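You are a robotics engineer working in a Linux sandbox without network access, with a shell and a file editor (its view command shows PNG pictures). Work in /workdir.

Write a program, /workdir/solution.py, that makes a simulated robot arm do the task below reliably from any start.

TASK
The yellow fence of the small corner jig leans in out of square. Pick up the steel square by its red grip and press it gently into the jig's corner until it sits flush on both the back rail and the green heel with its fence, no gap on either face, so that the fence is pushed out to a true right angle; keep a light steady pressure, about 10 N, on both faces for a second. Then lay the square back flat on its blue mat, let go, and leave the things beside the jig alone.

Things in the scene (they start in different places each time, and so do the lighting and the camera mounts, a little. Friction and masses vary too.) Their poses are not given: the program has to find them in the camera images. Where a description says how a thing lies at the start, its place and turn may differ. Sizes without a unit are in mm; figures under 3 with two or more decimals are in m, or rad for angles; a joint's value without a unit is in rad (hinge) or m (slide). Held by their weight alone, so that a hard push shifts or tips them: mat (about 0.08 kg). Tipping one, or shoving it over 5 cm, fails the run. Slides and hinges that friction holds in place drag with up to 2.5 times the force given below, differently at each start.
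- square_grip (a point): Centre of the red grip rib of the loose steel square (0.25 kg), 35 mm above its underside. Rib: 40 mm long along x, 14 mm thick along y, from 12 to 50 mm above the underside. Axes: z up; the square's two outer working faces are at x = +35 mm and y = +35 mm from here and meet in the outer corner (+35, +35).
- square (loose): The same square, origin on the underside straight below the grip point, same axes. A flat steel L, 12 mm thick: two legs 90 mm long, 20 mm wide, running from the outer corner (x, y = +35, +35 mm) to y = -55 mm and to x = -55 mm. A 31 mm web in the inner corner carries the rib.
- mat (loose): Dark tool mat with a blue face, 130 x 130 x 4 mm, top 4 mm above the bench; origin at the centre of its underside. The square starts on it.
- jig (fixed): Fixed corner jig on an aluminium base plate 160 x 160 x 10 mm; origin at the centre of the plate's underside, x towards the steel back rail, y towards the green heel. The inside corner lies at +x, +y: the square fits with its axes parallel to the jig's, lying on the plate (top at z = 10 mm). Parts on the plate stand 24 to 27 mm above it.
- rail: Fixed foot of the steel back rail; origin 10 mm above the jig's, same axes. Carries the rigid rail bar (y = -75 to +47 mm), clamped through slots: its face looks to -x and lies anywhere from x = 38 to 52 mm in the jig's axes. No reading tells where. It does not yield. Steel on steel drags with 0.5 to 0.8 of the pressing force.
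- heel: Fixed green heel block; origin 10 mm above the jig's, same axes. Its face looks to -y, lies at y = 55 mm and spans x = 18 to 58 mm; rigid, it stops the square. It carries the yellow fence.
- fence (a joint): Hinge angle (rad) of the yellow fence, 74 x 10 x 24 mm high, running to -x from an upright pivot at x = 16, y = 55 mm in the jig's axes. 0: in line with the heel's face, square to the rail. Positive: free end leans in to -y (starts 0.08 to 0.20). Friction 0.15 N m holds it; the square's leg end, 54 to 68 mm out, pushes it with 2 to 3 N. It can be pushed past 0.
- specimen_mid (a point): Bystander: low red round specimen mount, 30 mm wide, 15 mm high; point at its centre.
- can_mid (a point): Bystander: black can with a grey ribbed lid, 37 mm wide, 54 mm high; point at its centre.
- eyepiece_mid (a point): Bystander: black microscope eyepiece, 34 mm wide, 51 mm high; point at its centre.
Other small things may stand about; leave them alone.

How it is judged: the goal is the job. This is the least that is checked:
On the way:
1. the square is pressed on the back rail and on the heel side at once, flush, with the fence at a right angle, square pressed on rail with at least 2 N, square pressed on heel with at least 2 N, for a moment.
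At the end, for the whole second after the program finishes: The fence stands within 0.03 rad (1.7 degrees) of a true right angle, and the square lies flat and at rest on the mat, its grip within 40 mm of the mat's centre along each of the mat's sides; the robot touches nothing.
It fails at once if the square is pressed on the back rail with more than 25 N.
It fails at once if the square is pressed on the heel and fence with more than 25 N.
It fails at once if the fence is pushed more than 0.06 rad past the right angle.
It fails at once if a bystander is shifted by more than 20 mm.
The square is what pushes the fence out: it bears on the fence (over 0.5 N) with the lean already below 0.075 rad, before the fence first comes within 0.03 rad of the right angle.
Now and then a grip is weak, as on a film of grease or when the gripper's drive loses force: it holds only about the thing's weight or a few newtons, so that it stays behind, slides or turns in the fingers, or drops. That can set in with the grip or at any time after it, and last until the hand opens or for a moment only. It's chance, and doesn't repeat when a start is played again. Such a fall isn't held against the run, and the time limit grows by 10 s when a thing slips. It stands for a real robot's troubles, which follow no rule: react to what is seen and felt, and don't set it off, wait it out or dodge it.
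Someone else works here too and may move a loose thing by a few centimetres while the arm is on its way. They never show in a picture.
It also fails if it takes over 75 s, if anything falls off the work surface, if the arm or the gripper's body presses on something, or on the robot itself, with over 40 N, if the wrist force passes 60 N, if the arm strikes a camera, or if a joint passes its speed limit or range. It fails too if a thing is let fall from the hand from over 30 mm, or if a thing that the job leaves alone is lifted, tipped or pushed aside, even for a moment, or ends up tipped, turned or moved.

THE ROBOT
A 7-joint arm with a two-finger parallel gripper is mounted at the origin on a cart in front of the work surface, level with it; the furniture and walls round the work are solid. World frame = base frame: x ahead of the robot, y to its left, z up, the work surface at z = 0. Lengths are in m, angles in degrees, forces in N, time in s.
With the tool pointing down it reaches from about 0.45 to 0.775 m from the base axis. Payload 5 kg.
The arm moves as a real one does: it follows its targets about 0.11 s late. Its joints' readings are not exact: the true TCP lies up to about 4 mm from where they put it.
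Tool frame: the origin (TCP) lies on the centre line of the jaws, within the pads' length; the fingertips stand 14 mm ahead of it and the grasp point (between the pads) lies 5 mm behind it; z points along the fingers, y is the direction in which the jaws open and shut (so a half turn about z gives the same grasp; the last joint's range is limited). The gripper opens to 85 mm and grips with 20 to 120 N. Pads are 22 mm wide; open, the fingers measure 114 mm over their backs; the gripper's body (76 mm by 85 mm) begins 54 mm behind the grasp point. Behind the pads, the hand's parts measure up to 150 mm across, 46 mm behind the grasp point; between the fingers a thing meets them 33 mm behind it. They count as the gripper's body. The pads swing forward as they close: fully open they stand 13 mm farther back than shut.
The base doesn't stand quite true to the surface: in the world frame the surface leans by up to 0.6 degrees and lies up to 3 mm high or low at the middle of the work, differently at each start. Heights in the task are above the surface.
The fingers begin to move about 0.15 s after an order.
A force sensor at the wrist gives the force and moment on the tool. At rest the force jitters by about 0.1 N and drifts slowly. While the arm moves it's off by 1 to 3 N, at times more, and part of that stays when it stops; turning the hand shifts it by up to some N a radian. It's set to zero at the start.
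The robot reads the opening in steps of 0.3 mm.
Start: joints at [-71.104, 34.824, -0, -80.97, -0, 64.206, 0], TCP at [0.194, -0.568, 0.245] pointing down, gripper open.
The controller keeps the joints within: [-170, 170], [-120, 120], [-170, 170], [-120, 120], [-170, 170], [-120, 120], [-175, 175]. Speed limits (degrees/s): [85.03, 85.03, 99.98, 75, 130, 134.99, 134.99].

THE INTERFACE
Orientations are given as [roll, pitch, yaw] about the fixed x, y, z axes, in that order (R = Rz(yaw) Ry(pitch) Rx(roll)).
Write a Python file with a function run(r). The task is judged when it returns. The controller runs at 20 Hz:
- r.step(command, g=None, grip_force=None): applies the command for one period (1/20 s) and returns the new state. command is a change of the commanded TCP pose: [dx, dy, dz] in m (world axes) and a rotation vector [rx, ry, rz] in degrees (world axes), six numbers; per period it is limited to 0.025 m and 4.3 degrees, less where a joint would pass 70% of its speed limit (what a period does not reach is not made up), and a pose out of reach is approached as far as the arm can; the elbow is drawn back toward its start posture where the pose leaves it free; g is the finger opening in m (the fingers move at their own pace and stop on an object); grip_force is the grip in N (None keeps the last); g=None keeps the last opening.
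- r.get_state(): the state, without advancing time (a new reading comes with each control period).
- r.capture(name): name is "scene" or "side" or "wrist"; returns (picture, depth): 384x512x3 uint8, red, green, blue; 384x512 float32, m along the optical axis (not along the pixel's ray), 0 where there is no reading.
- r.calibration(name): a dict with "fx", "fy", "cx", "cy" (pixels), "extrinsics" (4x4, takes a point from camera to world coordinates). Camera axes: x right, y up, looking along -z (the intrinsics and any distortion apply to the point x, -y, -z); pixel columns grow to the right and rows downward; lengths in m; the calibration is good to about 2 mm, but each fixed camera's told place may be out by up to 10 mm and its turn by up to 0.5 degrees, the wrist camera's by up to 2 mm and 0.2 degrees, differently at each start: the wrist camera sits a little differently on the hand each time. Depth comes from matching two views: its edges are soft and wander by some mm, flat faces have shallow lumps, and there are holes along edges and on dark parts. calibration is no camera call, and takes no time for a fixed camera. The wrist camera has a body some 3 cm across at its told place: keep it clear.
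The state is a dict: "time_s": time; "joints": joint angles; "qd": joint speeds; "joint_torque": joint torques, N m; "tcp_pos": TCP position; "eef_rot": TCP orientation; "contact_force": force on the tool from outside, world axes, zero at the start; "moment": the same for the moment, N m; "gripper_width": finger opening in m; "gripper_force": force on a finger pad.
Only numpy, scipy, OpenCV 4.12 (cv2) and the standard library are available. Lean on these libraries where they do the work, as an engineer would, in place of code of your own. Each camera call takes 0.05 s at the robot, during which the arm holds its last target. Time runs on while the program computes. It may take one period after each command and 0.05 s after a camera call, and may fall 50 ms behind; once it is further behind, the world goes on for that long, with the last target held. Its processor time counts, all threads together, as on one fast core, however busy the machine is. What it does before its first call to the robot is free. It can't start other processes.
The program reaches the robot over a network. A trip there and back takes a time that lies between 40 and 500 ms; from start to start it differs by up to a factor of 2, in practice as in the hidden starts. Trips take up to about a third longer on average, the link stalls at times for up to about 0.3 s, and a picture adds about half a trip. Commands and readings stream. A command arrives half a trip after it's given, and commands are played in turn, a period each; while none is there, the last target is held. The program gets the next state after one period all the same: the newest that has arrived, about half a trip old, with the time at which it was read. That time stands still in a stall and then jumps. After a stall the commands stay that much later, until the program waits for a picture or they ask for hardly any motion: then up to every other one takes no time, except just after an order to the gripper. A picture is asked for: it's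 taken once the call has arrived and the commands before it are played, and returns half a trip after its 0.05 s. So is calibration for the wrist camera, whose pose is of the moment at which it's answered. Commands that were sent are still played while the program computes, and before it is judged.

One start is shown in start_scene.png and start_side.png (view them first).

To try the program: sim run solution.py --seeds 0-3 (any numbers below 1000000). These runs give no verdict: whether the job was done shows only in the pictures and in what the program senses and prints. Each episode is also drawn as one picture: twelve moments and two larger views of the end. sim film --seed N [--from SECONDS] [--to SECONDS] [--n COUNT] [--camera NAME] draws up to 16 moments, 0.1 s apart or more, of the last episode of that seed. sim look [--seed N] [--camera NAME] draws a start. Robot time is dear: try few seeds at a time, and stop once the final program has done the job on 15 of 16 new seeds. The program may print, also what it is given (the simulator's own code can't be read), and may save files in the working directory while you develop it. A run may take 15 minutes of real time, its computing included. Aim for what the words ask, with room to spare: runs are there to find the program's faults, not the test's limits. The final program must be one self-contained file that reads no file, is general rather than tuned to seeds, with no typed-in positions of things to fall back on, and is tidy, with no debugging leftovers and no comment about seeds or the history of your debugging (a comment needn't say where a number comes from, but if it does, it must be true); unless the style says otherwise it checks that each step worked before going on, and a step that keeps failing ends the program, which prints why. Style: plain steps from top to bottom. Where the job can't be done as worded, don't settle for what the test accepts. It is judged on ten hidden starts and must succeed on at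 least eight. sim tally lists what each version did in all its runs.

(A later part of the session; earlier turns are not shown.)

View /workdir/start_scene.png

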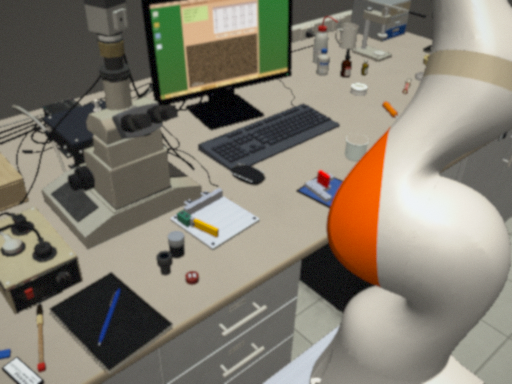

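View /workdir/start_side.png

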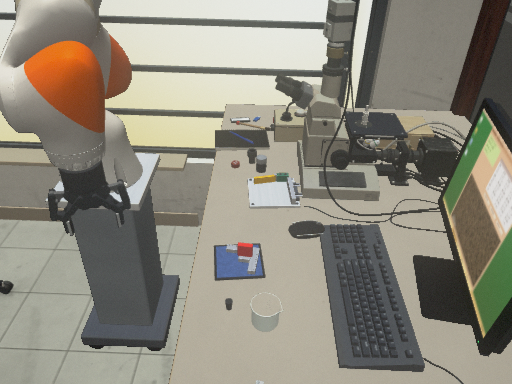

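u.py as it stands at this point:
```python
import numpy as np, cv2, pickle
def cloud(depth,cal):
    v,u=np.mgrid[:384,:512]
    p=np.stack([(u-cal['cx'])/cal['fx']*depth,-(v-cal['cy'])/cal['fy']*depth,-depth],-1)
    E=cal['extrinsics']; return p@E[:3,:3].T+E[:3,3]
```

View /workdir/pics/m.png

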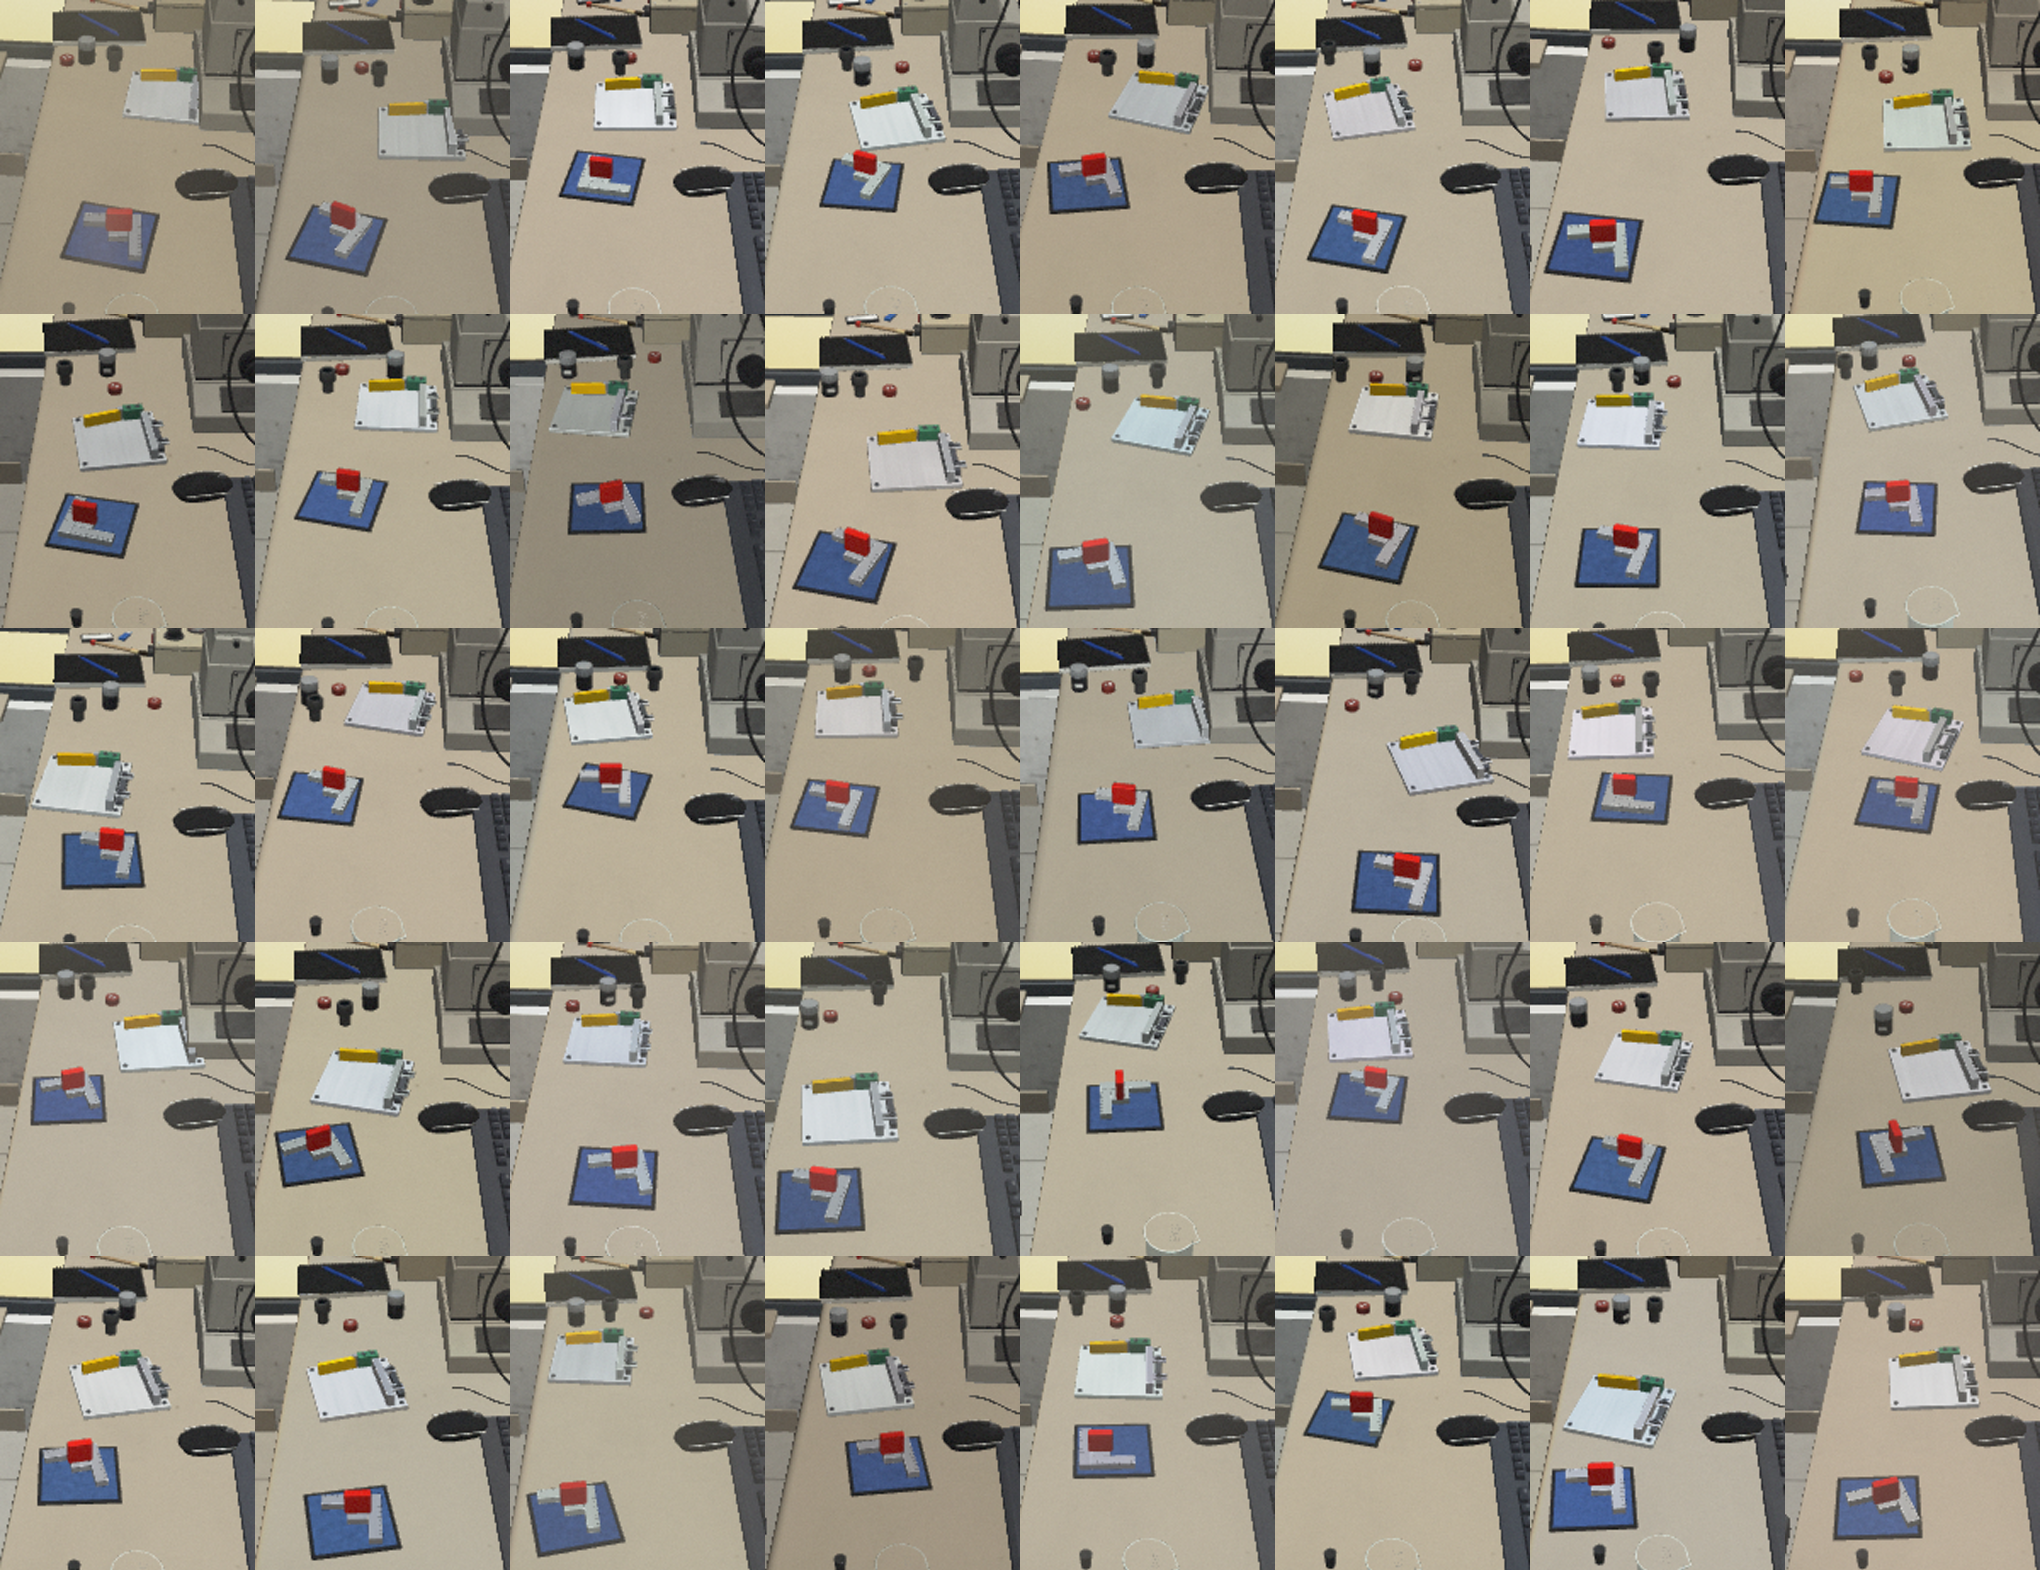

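```bash
cd /workdir; cat > a1.py <<'E'
from u import *
rows=[]
for f in ('4906','5176'):
  o=pickle.load(open(f'd/p1_{f}.pkl','rb'))
  for c in ('scene','side2'):
    (im,d),cal,s=o[c];P=cloud(d,cal)[d>0]-s['tcp_pos']
    P=P[np.hypot(P[:,0],P[:,1])<0.1]
    print(c,s['joints'].round(1))
    for z in np.arange(0.04,0.40,0.03):
      Q=P[(P[:,2]>z)&(P[:,2]<z+.03)]
      if len(Q)>5: print('  ',round(z,2),np.percentile(Q[:,0],[2,98]).round(3),np.percentile(Q[:,1],[2,98]).round(3))
  for n in ('mat','mat2','jig','jig2'):
    (im,d),cal,s=o[n];P=cloud(d,cal)
    m=(d>0)&(abs(P[...,2])<.008)&(P[...,0]>.38)
    Q=P[m]
    for t in (.004,.002,.0012,.0012):
      A=np.c_[Q[:,:2]-[.5,-.15],np.ones(len(Q))];k=np.linalg.lstsq(A,Q[:,2],rcond=None)[0];e=Q[:,2]-A@k;Q=Q[abs(e)<t]
    H=P[...,2]-((P[...,:2]-[.5,-.15])@k[:2]+k[2])
    h,b=np.histogram(H[d>0]*1000,np.arange(2,60,.5));pk=[b[i]+.25 for i in range(1,len(h)-1) if h[i]>max(h[i-1],h[i+1],120)]
    print(n,np.degrees(k[:2]).round(2),k[2].round(4),e.std().round(5),pk)
    if n=='jig2':
      for z in (.010,.034):
        g=np.mgrid[:900,:900]; c=s['tcp_pos'][:2]+[.055,0]
        X=c[0]-(g[0]-450)*.00025;Y=c[1]-(g[1]-450)*.00025;Z=(X-.5)*k[0]+(Y+.15)*k[1]+k[2]+z
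        E=cal['extrinsics'];p=(np.stack([X,Y,Z],-1)-E[:3,3])@E[:3,:3]
        rows.append(cv2.remap(im[...,::-1],(cal['cx']+cal['fx']*p[...,0]/-p[...,2]).astype('f4'),(cal['cy']-cal['fy']*p[...,1]/-p[...,2]).astype('f4'),cv2.INTER_CUBIC))
cv2.imwrite('pics/m.png',np.vstack([np.hstack(rows[:2]),np.hstack(rows[2:])]))
E
python3 a1.py
```

View /workdir/pics/m.png

```text
scene [  -6.7   30.5    3.3 -109.5   -2.6   40.    -1.9]
   0.04 [-0.004  0.048] [-0.073  0.072]
   0.07 [-0.011  0.032] [-0.063  0.069]
   0.1 [-0.027  0.02 ] [-0.032  0.04 ]
   0.13 [-0.031  0.011] [-0.028  0.036]
   0.16 [-0.042  0.034] [-0.029  0.049]
   0.19 [-0.046  0.024] [-0.018  0.054]
   0.22 [-0.056  0.019] [-0.024  0.062]
   0.25 [-0.058  0.025] [-0.072  0.065]
   0.28 [-0.06   0.027] [-0.069  0.068]
   0.31 [-0.057  0.039] [-0.021  0.065]
   0.34 [-0.049  0.037] [-0.003  0.057]
   0.37 [-0.089  0.05 ] [-0.049  0.05 ]
   0.4 [-0.081 -0.016] [0.003 0.054]
side2 [  -6.7   30.5    3.3 -109.5   -2.6   40.    -1.9]
   0.04 [-0.     0.029] [-0.06   0.066]
   0.07 [-0.007  0.028] [-0.063  0.018]
   0.1 [-0.02   0.042] [-0.035  0.005]
   0.13 [-0.024  0.037] [-0.036 -0.001]
   0.16 [-0.033  0.041] [-0.051  0.001]
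   0.19 [-0.034  0.05 ] [-0.061  0.   ]
   0.22 [-0.03   0.054] [-0.089 -0.034]
   0.25 [-0.038  0.059] [-0.095 -0.031]
   0.28 [-0.054  0.062] [-0.098 -0.018]
   0.31 [-0.061  0.062] [-0.097  0.008]
   0.34 [-0.065  0.041] [-0.091  0.049]
   0.37 [-0.074 -0.031] [-0.078 -0.044]
   0.4 [-0.078 -0.038] [-0.065 -0.002]
mat [-0.53 -0.14] 0.0009 0.00058 [np.float64(4.25), np.float64(9.75), np.float64(15.75), np.float64(33.75), np.float64(53.75)]
mat2 [-0.54 -0.14] 0.0011 0.00056 [np.float64(4.25), np.float64(9.75), np.float64(15.75), np.float64(19.25), np.float64(53.75)]
jig [-0.46 -0.11] 0.0013 0.00057 [np.float64(4.25), np.float64(9.75), np.float64(13.25), np.float64(15.75), np.float64(21.75), np.float64(25.25), np.float64(27.75), np.float64(28.75), np.float64(29.75), np.float64(30.75), np.float64(33.75), np.float64(49.25), np.float64(54.25)]
jig2 [-0.46 -0.13] 0.0014 0.00056 [np.float64(4.25), np.float64(9.75), np.float64(15.75), np.float64(21.75), np.float64(25.25), np.float64(29.75), np.float64(30.75), np.float64(33.75), np.float64(39.75), np.float64(40.75), np.float64(43.75), np.float64(45.75), np.float64(46.75), np.float64(49.75), np.float64(54.25)]
scene [ -13.3   35.5    2.4 -100.4   -2.    44.2  -10. ]
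   0.04 [-0.017  0.038] [-0.064  0.083]
   0.07 [-0.021  0.022] [-0.055  0.082]
   0.1 [-0.04   0.034] [-0.019  0.05 ]
   0.13 [-0.044  0.02 ] [-0.011  0.049]
   0.16 [-0.055  0.017] [-0.011  0.062]
   0.19 [-0.059  0.01 ] [-0.016  0.063]
   0.22 [-0.069  0.003] [-0.055  0.069]
   0.25 [-0.073  0.001] [-0.057  0.075]
   0.28 [-0.081  0.02 ] [-0.043  0.074]
   0.31 [-0.084  0.026] [0.015 0.073]
   0.34 [-0.069  0.027] [0.02  0.067]
side2 [ -13.3   35.5    2.4 -100.4   -2.    44.2  -10. ]
   0.04 [-0.004  0.018] [-0.054  0.028]
   0.07 [-0.004  0.019] [-0.068  0.032]
   0.1 [-0.013  0.043] [-0.063  0.037]
   0.13 [-0.021  0.043] [-0.036  0.03 ]
   0.16 [-0.032  0.05 ] [-0.048  0.014]
   0.19 [-0.033  0.051] [-0.051 -0.001]
   0.22 [-0.031  0.052] [-0.076 -0.003]
   0.25 [-0.048  0.05 ] [-0.092 -0.03 ]
   0.28 [-0.063  0.055] [-0.094 -0.028]
   0.31 [-0.074  0.058] [-0.092 -0.011]
   0.34 [-0.068  0.05 ] [-0.084  0.039]
   0.37 [-0.082  0.013] [-0.071  0.024]
   0.4 [-0.09  -0.058] [-0.053  0.019]
mat [0.09 0.14] -0.0007 0.00057 [np.float64(4.25), np.float64(9.75), np.float64(13.25), np.float64(15.75), np.float64(19.25), np.float64(21.75), np.float64(24.75), np.float64(27.75), np.float64(33.75), np.float64(53.75)]
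mat2 [0.09 0.14] -0.0005 0.00056 [np.float64(4.25), np.float64(9.75), np.float64(13.25), np.float64(15.75), np.float64(18.25), np.float64(21.25), np.float64(25.25), np.float64(27.75), np.float64(29.75), np.float64(33.75), np.float64(53.75)]
jig [0.16 0.15] 0.0002 0.00057 [np.float64(4.25), np.float64(9.75), np.float64(15.75), np.float64(18.25), np.float64(19.25), np.float64(21.75), np.float64(24.75), np.float64(26.75), np.float64(28.75), np.float64(29.75), np.float64(30.75), np.float64(34.25), np.float64(53.75)]
jig2 [0.13 0.11] 0.0003 0.00056 [np.float64(3.75), np.float64(9.75), np.float64(15.75), np.float64(18.25), np.float64(19.25), np.float64(22.25), np.float64(25.25), np.float64(27.75), np.float64(29.25), np.float64(33.75), np.float64(53.75)]
```

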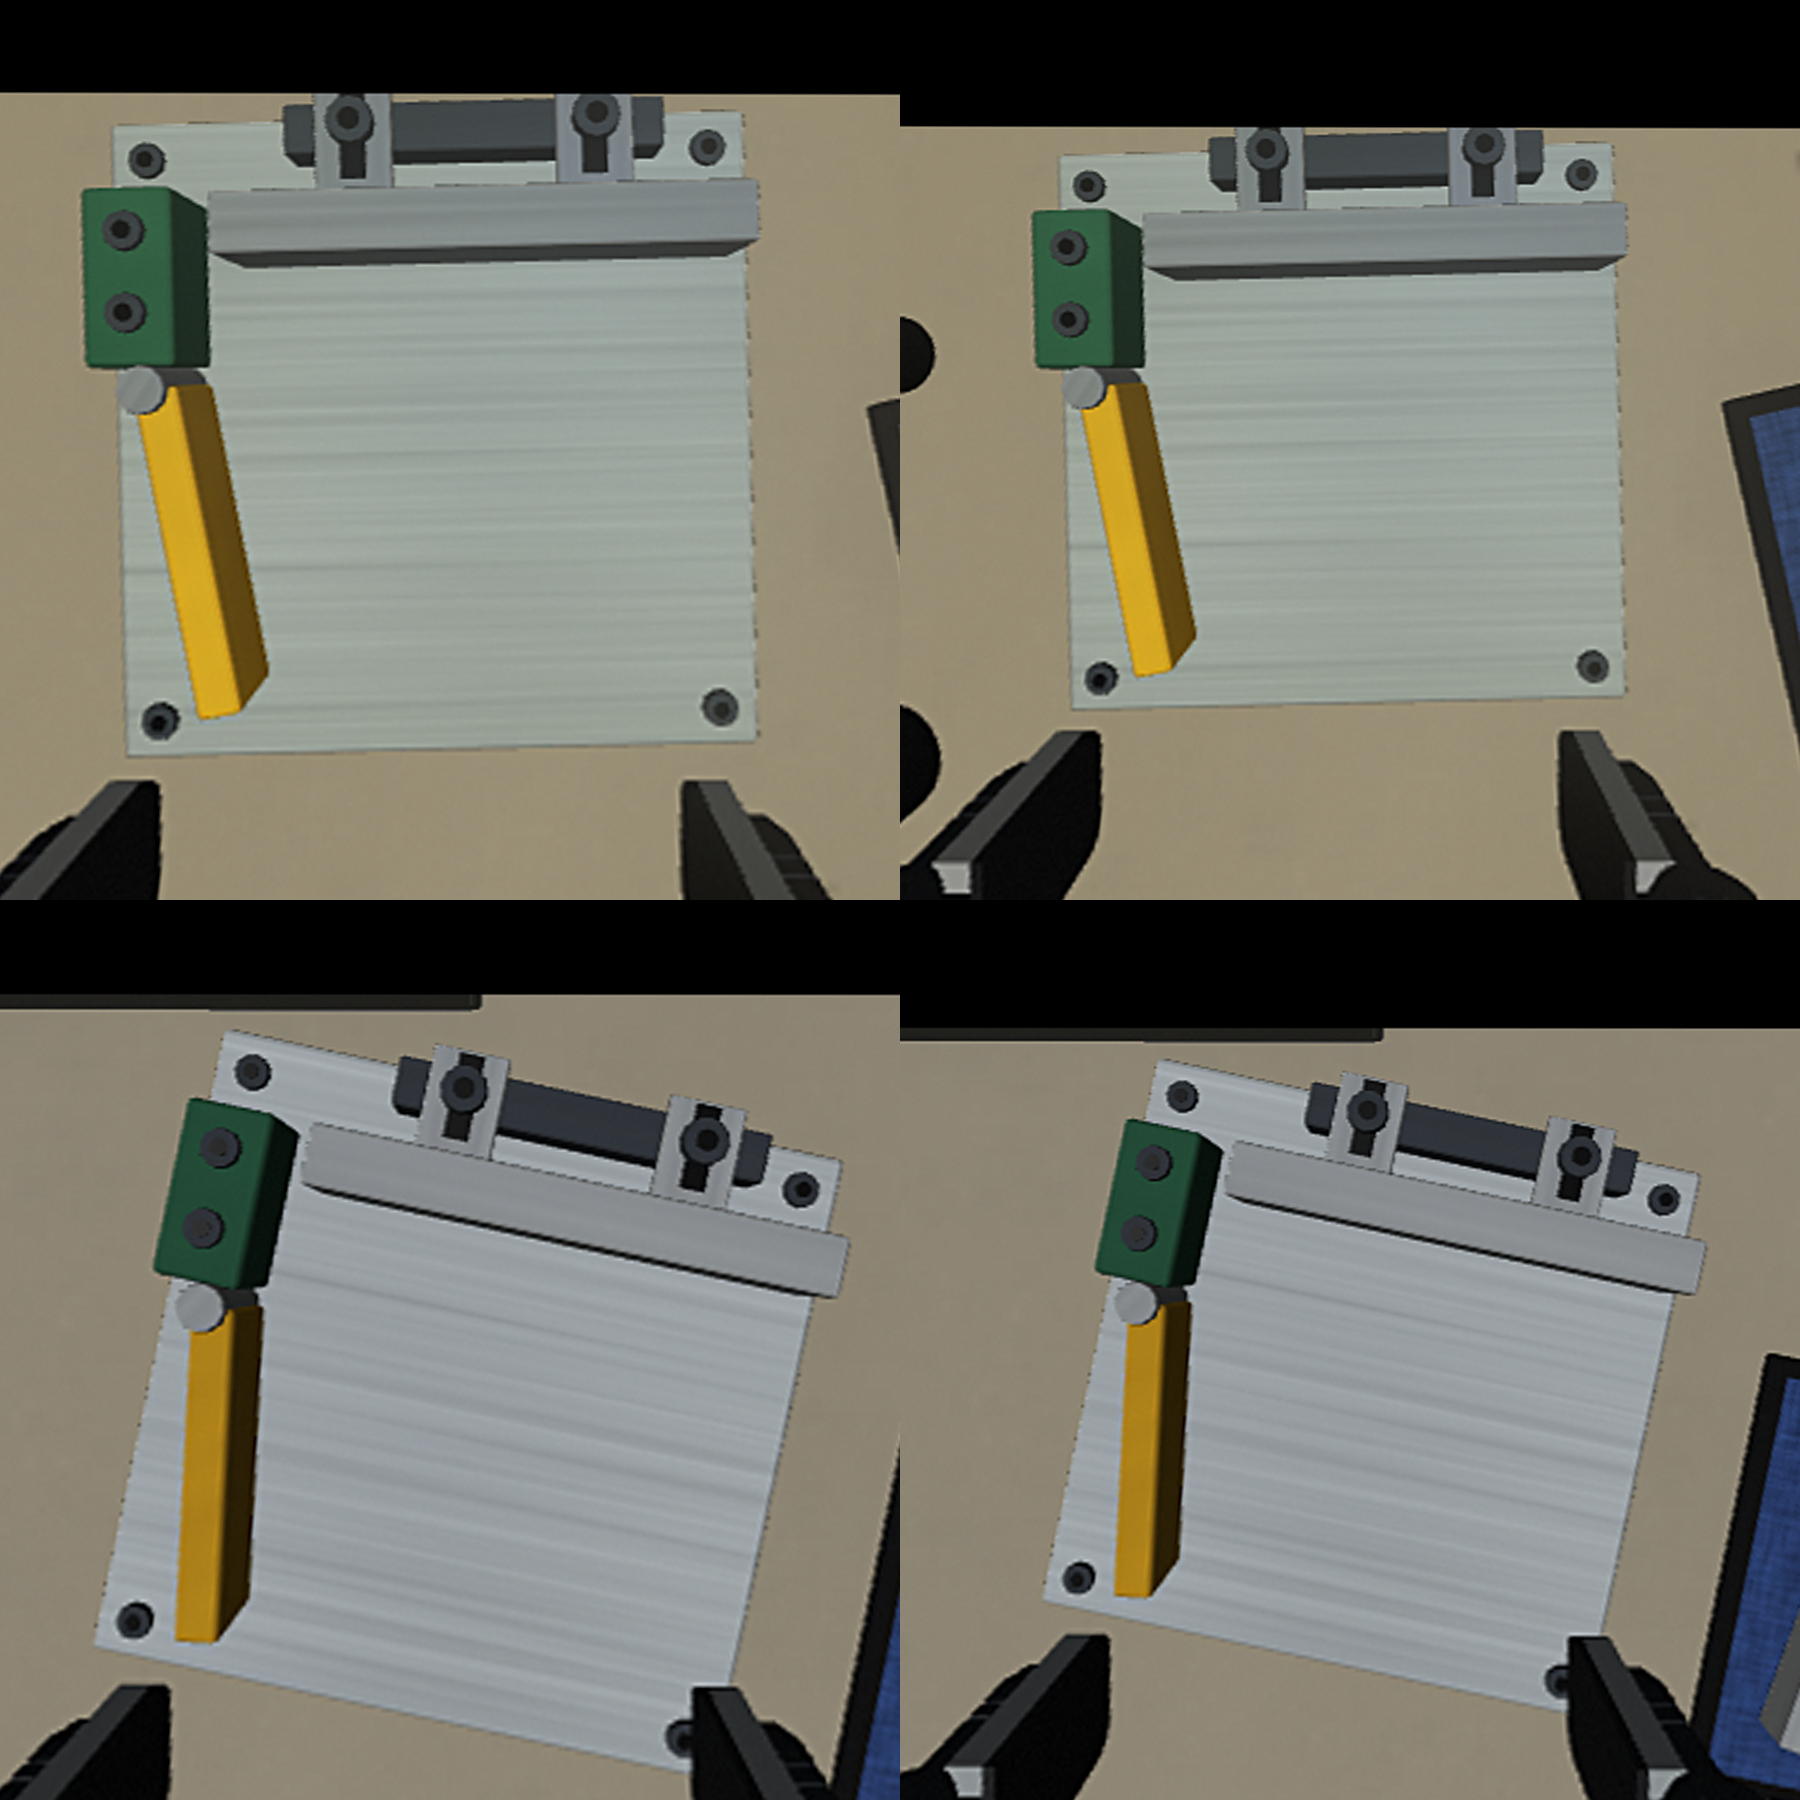

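```bash
cd /workdir; cat > part1.py <<'E'
"""Press the steel square into the jig's corner, then lay it back on its mat.

Poses are 4x4 matrices, lengths are in m, angles in rad unless a name says otherwise.
"""
import cv2
import numpy as np
from scipy.ndimage import map_coordinates
from scipy.optimize import least_squares
from scipy.spatial import cKDTree
from scipy.spatial.transform import Rotation

MM = 0.001

# The square as boxes (low corner, high corner) in its own axes: two legs, web, rib.
SQUARE_BOXES = MM * np.array([[[15, -55, 0], [35, 35, 12]], [[-55, 15, 0], [35, 35, 12]],
                              [[-16, -16, 0], [15, 15, 12]], [[-20, -7, 12], [20, 7, 50]]])
FACE = 35 * MM          # from the grip to either working face
PLATE_TOP = 10 * MM
HEEL_Y = 55 * MM
MAT_TOP = 4 * MM


class Failure(Exception):
    """A step did not work."""


# ---------------------------------------------------------------- geometry

def pose(x=0.0, y=0.0, z=0.0, yaw=0.0, pitch=0.0, roll=0.0):
    T = np.eye(4)
    T[:3, :3] = Rotation.from_euler("xyz", [roll, pitch, yaw]).as_matrix()
    T[:3, 3] = x, y, z
    return T


def inv(T):
    return np.linalg.inv(T)


def apply(T, points):
    return np.asarray(points) @ T[:3, :3].T + T[:3, 3]


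def yaw_of(T):
    return np.arctan2(T[1, 0], T[0, 0])


def turn_between(A, B):
    """Rotation vector, in world axes, that takes pose A to pose B."""
    return Rotation.from_matrix(B[:3, :3] @ A[:3, :3].T).as_rotvec()


def distance_to_square(points):
    """Signed distance from points, in the square's axes, to its surface."""
    q = np.abs(points[:, None] - SQUARE_BOXES.mean(1)) - np.ptp(SQUARE_BOXES, axis=1) / 2
    return (np.linalg.norm(np.maximum(q, 0), axis=2) + np.minimum(q.max(2), 0)).min(1)


# ---------------------------------------------------------------- seeing

class View:
    """One picture with its world points and colour masks."""

    def __init__(self, picture, depth, cal):
        self.picture, self.cal, self.valid = picture, cal, depth > 0
        v, u = np.indices(depth.shape)
        rays = np.dstack([(u - cal["cx"]) / cal["fx"], (cal["cy"] - v) / cal["fy"], -np.ones(u.shape)])
        self.points = apply(cal["extrinsics"], rays * depth[..., None])
        self.hue, self.saturation, self.value = cv2.split(cv2.cvtColor(picture, cv2.COLOR_RGB2HSV))

    def coloured(self, name):
        hue, spread, saturation = {"red": (0, 9, 90), "yellow": (23, 8, 115),
                                   "green": (72, 16, 50), "blue": (112, 12, 55)}[name]
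        off = np.abs((self.hue.astype(int) - hue + 90) % 180 - 90)
        return self.valid & (off <= spread) & (self.saturation >= saturation) & (self.value >= 30)

    def blobs(self, mask, least):
        """World points of each patch of the mask with at least so many pixels, largest first."""
        closed = cv2.morphologyEx(mask.astype(np.uint8), cv2.MORPH_CLOSE, np.ones((3, 3), np.uint8))
        _, labels, stats, _ = cv2.connectedComponentsWithStats(closed)
        areas = stats[1:, cv2.CC_STAT_AREA]
        return [self.points[mask & (labels == i + 1)] for i in np.argsort(-areas)[:8] if areas[i] >= least]

    def pixels(self, points):
        p = apply(inv(self.cal["extrinsics"]), points)
        return np.stack([self.cal["cy"] + self.cal["fy"] * p[..., 1] / p[..., 2],
                         self.cal["cx"] - self.cal["fx"] * p[..., 0] / p[..., 2]])

    def bench(self):
        """A frame lying in the bench's top, as near to the world frame as that allows."""
        p = self.points[::4, ::4][self.valid[::4, ::4]]
        p = p[np.abs(p[:, 2]) < 15 * MM]
        if len(p) < 500:
            raise Failure("the bench is not in view")
        A = np.c_[p[:, :2], np.ones(len(p))]
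        plain = np.median(self.hue[::4, ::4][self.valid[::4, ::4] & (np.abs(self.points[::4, ::4, 2]) < 15 * MM)])
        near = np.abs(p[:, 2] - np.percentile(p[:, 2], 30)) < 2.5 * MM
        for band in (2, 1.5, 1.5, 1.2, 1.2):
            k = np.linalg.lstsq(A[near], p[near, 2], rcond=None)[0]
            near = np.abs(p[:, 2] - A @ k) < band * MM
        return pose(z=k[2], pitch=-k[0], roll=k[1])

    def edge_offsets(self, frame, start, end, reach):
        """Points along a model edge, its normal, and how far off the nearest colour edge lies."""
        start, end = MM * np.array(start, float), MM * np.array(end, float)
        along = np.linspace(start, end, int(np.linalg.norm(end - start) / (2 * MM)))
        normal = np.cross(end - start, [0, 0, 1]) / np.linalg.norm(end - start)
        offsets = np.arange(-reach, reach, 0.2 * MM)
        at = self.pixels(apply(frame, along[:, None] + offsets[:, None] * normal))
        colour = np.stack([map_coordinates(c, at, order=1, cval=np.nan) for c in self.lab()])
        change = np.linalg.norm(colour[..., 6:] - colour[..., :-6], axis=0)
        seen = np.isfinite(change).all(1)
        change = change[seen]
        weight = np.maximum(change - 0.7 * change.max(1, keepdims=True), 0) + 1e-9
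        found = weight @ offsets[3:-3] / weight.sum(1)
        strong = change.max(1) > 8
        return along[seen][strong], normal, found[strong]

    def lab(self):
        if not hasattr(self, "_lab"):
            lab = cv2.cvtColor(self.picture.astype(np.float32) / 255, cv2.COLOR_RGB2Lab)
            self._lab = cv2.split(cv2.GaussianBlur(lab, (0, 0), 0.7) * np.float32([1, 2.5, 2.5]))
        return self._lab


def fit_edges(view, frame, edges):
    """Slide and turn a frame in its own plane until its edges (in mm) lie on those in the picture.

    Returns the frame and the share of the edges' length that was matched.
    """
    length = sum(np.linalg.norm(np.subtract(b, a)) for a, b in edges) * MM
    for reach in (6 * MM, 4 * MM, 3.5 * MM):
        rows, gaps = [], []
        for start, end in edges:
            p, n, found = view.edge_offsets(frame, start, end, reach)
            ones = np.ones(len(p))
            rows.append(np.c_[n[0] * ones, n[1] * ones, p[:, 0] * n[1] - p[:, 1] * n[0], ones])
            gaps.append(found)
        A, b = np.vstack(rows), np.concatenate(gaps)
        if len(b) < 20:
            return frame, 0.0
        # The fourth unknown lets the whole outline shrink or swell, as bevels and blur make it.
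        fit = least_squares(lambda k: np.r_[A @ k - b, 0.3 * k * [1, 1, 0.05, 1]], np.zeros(4),
                            loss="soft_l1", f_scale=0.3 * MM, x_scale=[MM, MM, 0.01, MM])
        frame = frame @ pose(fit.x[0], fit.x[1], yaw=fit.x[2])
    return frame, np.sum(np.abs(A @ fit.x - b) < 0.8 * MM) * 2 * MM / length


def outline(half, z):
    """The four edges, anticlockwise, of a level square; sizes in mm."""
    corners = [(half, -half, z), (half, half, z), (-half, half, z), (-half, -half, z)]
    return list(zip(corners, corners[1:] + corners[:1]))


def rectangle_round(points):
    (x, y), size, angle = cv2.minAreaRect(np.float32(points[:, :2] / MM))
    return pose(x * MM, y * MM, yaw=np.radians(angle)), MM * np.array(size)


def within_reach(view):
    p = view.points
    radius = np.hypot(p[..., 0], p[..., 1])
    return view.valid & (radius > 0.35) & (radius < 0.8) & (np.abs(p[..., 2] - 0.025) < 0.05)


def spot_jig(view):
    """Rough place of the jig's centre from a fixed camera: the yellow fence beside the green heel."""
    area = within_reach(view)
    for fence in view.blobs(view.coloured("yellow") & area, 25):
        for heel in view.blobs(view.coloured("green") & area, 10):
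            f, h = np.median(fence, 0), np.median(heel, 0)
            if 0.035 < np.linalg.norm((h - f)[:2]) < 0.085:
                yaw = np.arctan2(h[1] - f[1], h[0] - f[0]) - 0.18
                return pose(*(f[:2] + h[:2]) / 2, yaw=yaw) @ pose(-8 * MM, -58 * MM)
    return None


def spot_mat(view):
    """Rough place of the mat from a fixed camera: the largest blue patch on the bench."""
    for face in view.blobs(view.coloured("blue") & within_reach(view) & (view.points[..., 2] < 0.03), 150):
        centre, size = rectangle_round(face)
        if size.min() > 0.07 and size.max() < 0.19:
            return centre[:3, 3]
    return None


def spot_grip(view, near):
    """Rough place of the red grip from a fixed camera: the big red patch nearest to a point."""
    spots = [np.median(b, 0) for b in view.blobs(view.coloured("red") & within_reach(view), 40)]
    spots = [s for s in spots if np.linalg.norm((s - near)[:2]) < 0.25]
    return min(spots, key=lambda s: np.linalg.norm(s - near), default=None)


def find_jig(view):
    """The jig's pose and its rail's x, from a wrist picture."""
    bench = view.bench()
    height = apply(inv(bench), view.points)[..., 2]
    heels = view.blobs(view.coloured("green") & (np.abs(height - 34 * MM) < 3 * MM), 100)
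    level = view.valid & (np.abs(height - PLATE_TOP) < 1.5 * MM)
    level = cv2.morphologyEx(cv2.medianBlur(np.uint8(level), 3), cv2.MORPH_OPEN, np.ones((5, 5), np.uint8))
    plates = view.blobs((level > 0) & view.valid & (np.abs(height - PLATE_TOP) < 1.5 * MM), 3000)
    if not heels or not plates:
        raise Failure("the jig is not in view")
    plate, _ = rectangle_round(apply(inv(bench), plates[0]))
    heel = apply(inv(bench @ plate), np.median(heels[0], 0))
    quarter = np.round((np.arctan2(heel[1], heel[0]) - np.arctan2(65, 38)) / (np.pi / 2))
    jig = bench @ plate @ pose(yaw=quarter * np.pi / 2)
    jig = jig @ pose(*(apply(inv(jig), np.median(heels[0], 0))[:2] - [38 * MM, 65 * MM]))
    edges = [((-80, 75, 10), (-80, -75, 10)), ((-75, -80, 10), (30, -80, 10)), ((10, 80, 10), (-75, 80, 10)),
             ((80, 50, 10), (80, 78, 10)), ((80, -78, 10), (80, -66, 10))]
    jig, matched = fit_edges(view, jig, edges)
    if matched < 0.5:
        raise Failure("the jig's plate does not show its outline")
    p = apply(inv(jig), view.points[view.valid])
    bar = p[(np.abs(p[:, 1] + 15 * MM) < 50 * MM) & (np.abs(p[:, 0] - 45 * MM) < 13 * MM)
            & (np.abs(p[:, 2] - 25 * MM) < 4 * MM)]
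    if len(bar) < 20:
        raise Failure("the back rail is not in view")
    return jig, np.median(bar[:, 0]), matched


def fence_lean(view, jig):
    """The fence's hinge angle, from the foot of its inner face."""
    p = apply(inv(jig), view.points[view.coloured("yellow")])
    p = p[(np.abs(p[:, 0] + 25 * MM) < 28 * MM) & (np.abs(p[:, 1] - 55 * MM) < 25 * MM) & (p[:, 2] > 31 * MM)]
    if len(p) < 100:
        raise Failure("the fence is not in view")
    lean = np.polyfit(p[:, 0], p[:, 1], 1)[0]
    fence = jig @ pose(16 * MM, HEEL_Y, yaw=lean)
    p, _, found = view.edge_offsets(fence, (-70, 0, 10.5), (-10, 0, 10.5), 4 * MM)
    return lean - np.polyfit(p[:, 0], found, 1)[0] if len(p) > 15 else lean


def find_mat(view):
    """The pose of the mat's underside, from a wrist picture; its yaw is known to a quarter turn."""
    bench = view.bench()
    height = apply(inv(bench), view.points)[..., 2]
    faces = view.blobs(view.coloured("blue") & (view.saturation > 80) & (np.abs(height - MAT_TOP) < 2.5 * MM), 200)
    if not faces:
        raise Failure("the mat is not in view")
    middle = np.median(faces[0], 0)
    face = np.vstack([f for f in faces if np.linalg.norm(np.median(f, 0) - middle) < 0.12])
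    mat, size = rectangle_round(apply(inv(bench), face))
    return bench @ mat, size


def fit_square(view, guess):
    """Fit the square's pose to the depth points round a guess. Returns it and the points on it."""
    red = view.coloured("red")
    steel = view.valid & ~red & (view.value > 60) & (view.saturation < 70)
    points, is_red = view.points[red | steel], red[red | steel]
    near = np.linalg.norm(points - guess[:3, 3], axis=1) < 0.085
    stride = max(1, near.sum() // 5000)
    points, is_red = points[near][::stride], is_red[near][::stride]
    square, on = guess, 0
    for band in (6 * MM, 4 * MM, 2.5 * MM, 2 * MM):
        p = apply(inv(square), points)
        p = p[(np.abs(distance_to_square(p)) < band) & (p[:, 2] > 6 * MM) & (is_red == (p[:, 2] > 16 * MM))]
        if len(p) < 60:
            return guess, 0
        fit = least_squares(lambda k: distance_to_square(apply(inv(pose(*k)), p)), np.zeros(6), loss="soft_l1",
                            f_scale=0.7 * MM, x_scale=[MM] * 3 + [0.02] * 3, max_nfev=6)
        square = square @ pose(*fit.x)
        on = np.sum((np.abs(fit.fun) < 1.5 * MM) & (p[:, 2] < 16 * MM)) * stride
    return square, on


def find_square(view):
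    """The pose of the square where it lies, from a wrist picture."""
    bench = view.bench()
    height = apply(inv(bench), view.points)[..., 2]
    ribs = view.blobs(view.coloured("red") & (height > 25 * MM) & (height < 0.1), 150)
    if not ribs:
        raise Failure("the square's grip is not in view")
    rib = apply(inv(bench), ribs[0])
    top = np.percentile(rib[:, 2], 90)
    rib = rib[rib[:, 2] > top - 8 * MM]
    middle = (rib[:, :2].mean(0))
    axis = np.linalg.svd(rib[:, :2] - middle, full_matrices=False)[2][0]
    guess = bench @ pose(*middle, top - 50.5 * MM, np.arctan2(axis[1], axis[0]))
    square, on = max((fit_square(view, guess @ pose(yaw=turn)) for turn in (0, np.pi)), key=lambda f: f[1])
    if on < 400:
        raise Failure("the square's legs do not show round the grip")
    return square, on
E
cat > a2.py <<'E'
from part1 import *
import pickle,time
def f(T): return np.r_[T[:3,3]*1000,Rotation.from_matrix(T[:3,:3]).as_euler('xyz',degrees=True)].round(2)
np.set_printoptions(suppress=True)
for k in ('4906','5176'):
  o=pickle.load(open(f'd/p1_{k}.pkl','rb'))
  V={n:View(*o[n][0],o[n][1]) for n in o}
  for n in('side','scene'): print(n,f(spot_jig(V[n])),spot_mat(V[n]),spot_grip(V[n],spot_mat(V[n])))
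  for n in('jig','jig2'):
    t=time.time();j,r,m=find_jig(V[n]);print(n,f(j),r,m,fence_lean(V[n],j),time.time()-t)
  for n in('mat','mat2','jig'):
    t=time.time();j,m=find_square(V[n]);print(n,f(j),m,time.time()-t); j,m=find_mat(V[n]);print('   mat',f(j),m)
E
OMP_NUM_THREADS=1 python3 a2.py
```

```text
side [531.65 -28.63   0.     0.     0.    -9.12] [ 0.50129285 -0.21658078  0.        ] [ 0.50819853 -0.21284341  0.0234956 ]
scene [549.8  -23.65   0.     0.     0.     9.65] [ 0.50521634 -0.22011592  0.        ] [ 0.50814526 -0.20568878  0.02375997]
jig [537.94 -29.2    0.74  -0.08   0.43   1.35] 0.04287332484925216 0.9842105263157894 0.17312986565963112 0.2830774784088135
jig2 [538.17 -29.32   0.74  -0.11   0.46   1.36] 0.042568383047537295 0.9578947368421052 0.1741874386890224 0.05650210380554199
mat [ 498.46 -209.21    4.98   -0.04    0.58   10.63] 3488 0.37475156784057617
   mat [ 494.27 -218.69    1.1    -0.02    0.56   12.95] [0.11824519 0.11867594]
mat2 [ 498.48 -209.3     5.02    0.04    0.4     9.74] 4593 0.40106987953186035
   mat [ 494.62 -218.85    1.24   -0.03    0.56   13.06] [0.11863009 0.11910133]
jig [ 499.45 -209.17    5.19    0.14    0.33   10.28] 3878 0.47692251205444336
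   mat [ 495.74 -219.52    1.36    0.      0.44   12.94] [0.11821996 0.11964125]
side [ 568.75 -100.06    0.      0.      0.    -11.41] [ 0.50448712 -0.26977701  0.        ] [ 0.49386431 -0.26942985  0.04005049]
scene [561.49 -90.9    0.     0.     0.    -8.4 ] [ 0.48990234 -0.26060742  0.        ] [ 0.48120415 -0.24978091  0.02673547]
jig [ 563.41 -108.86    0.41    0.19   -0.12  -12.11] 0.04380980936749984 0.9842105263157894 0.1594058500100756 0.06263399124145508
jig2 [ 563.52 -108.81    0.47    0.18   -0.12  -12.1 ] 0.04384184712052547 0.931578947368421 0.1601125734811985 0.06756901741027832
mat [ 484.56 -266.71    2.93    0.08   -0.24   69.87] 2776 0.5933027267456055
   mat [ 494.97 -276.54   -1.02   -0.08   -0.15   78.28] [0.11949834 0.11854932]
mat2 [ 484.91 -266.97    3.04   -0.02   -0.21   70.38] 3068 0.4760608673095703
   mat [ 495.02 -276.69   -0.87   -0.06   -0.14   78.24] [0.11933382 0.11898474]
jig [ 485.21 -266.78    3.65   -0.08   -0.31   69.8 ] 3237 0.7078037261962891
   mat [ 495.7  -277.05   -0.25   -0.12   -0.19   78.53] [0.12048358 0.11873338]
```

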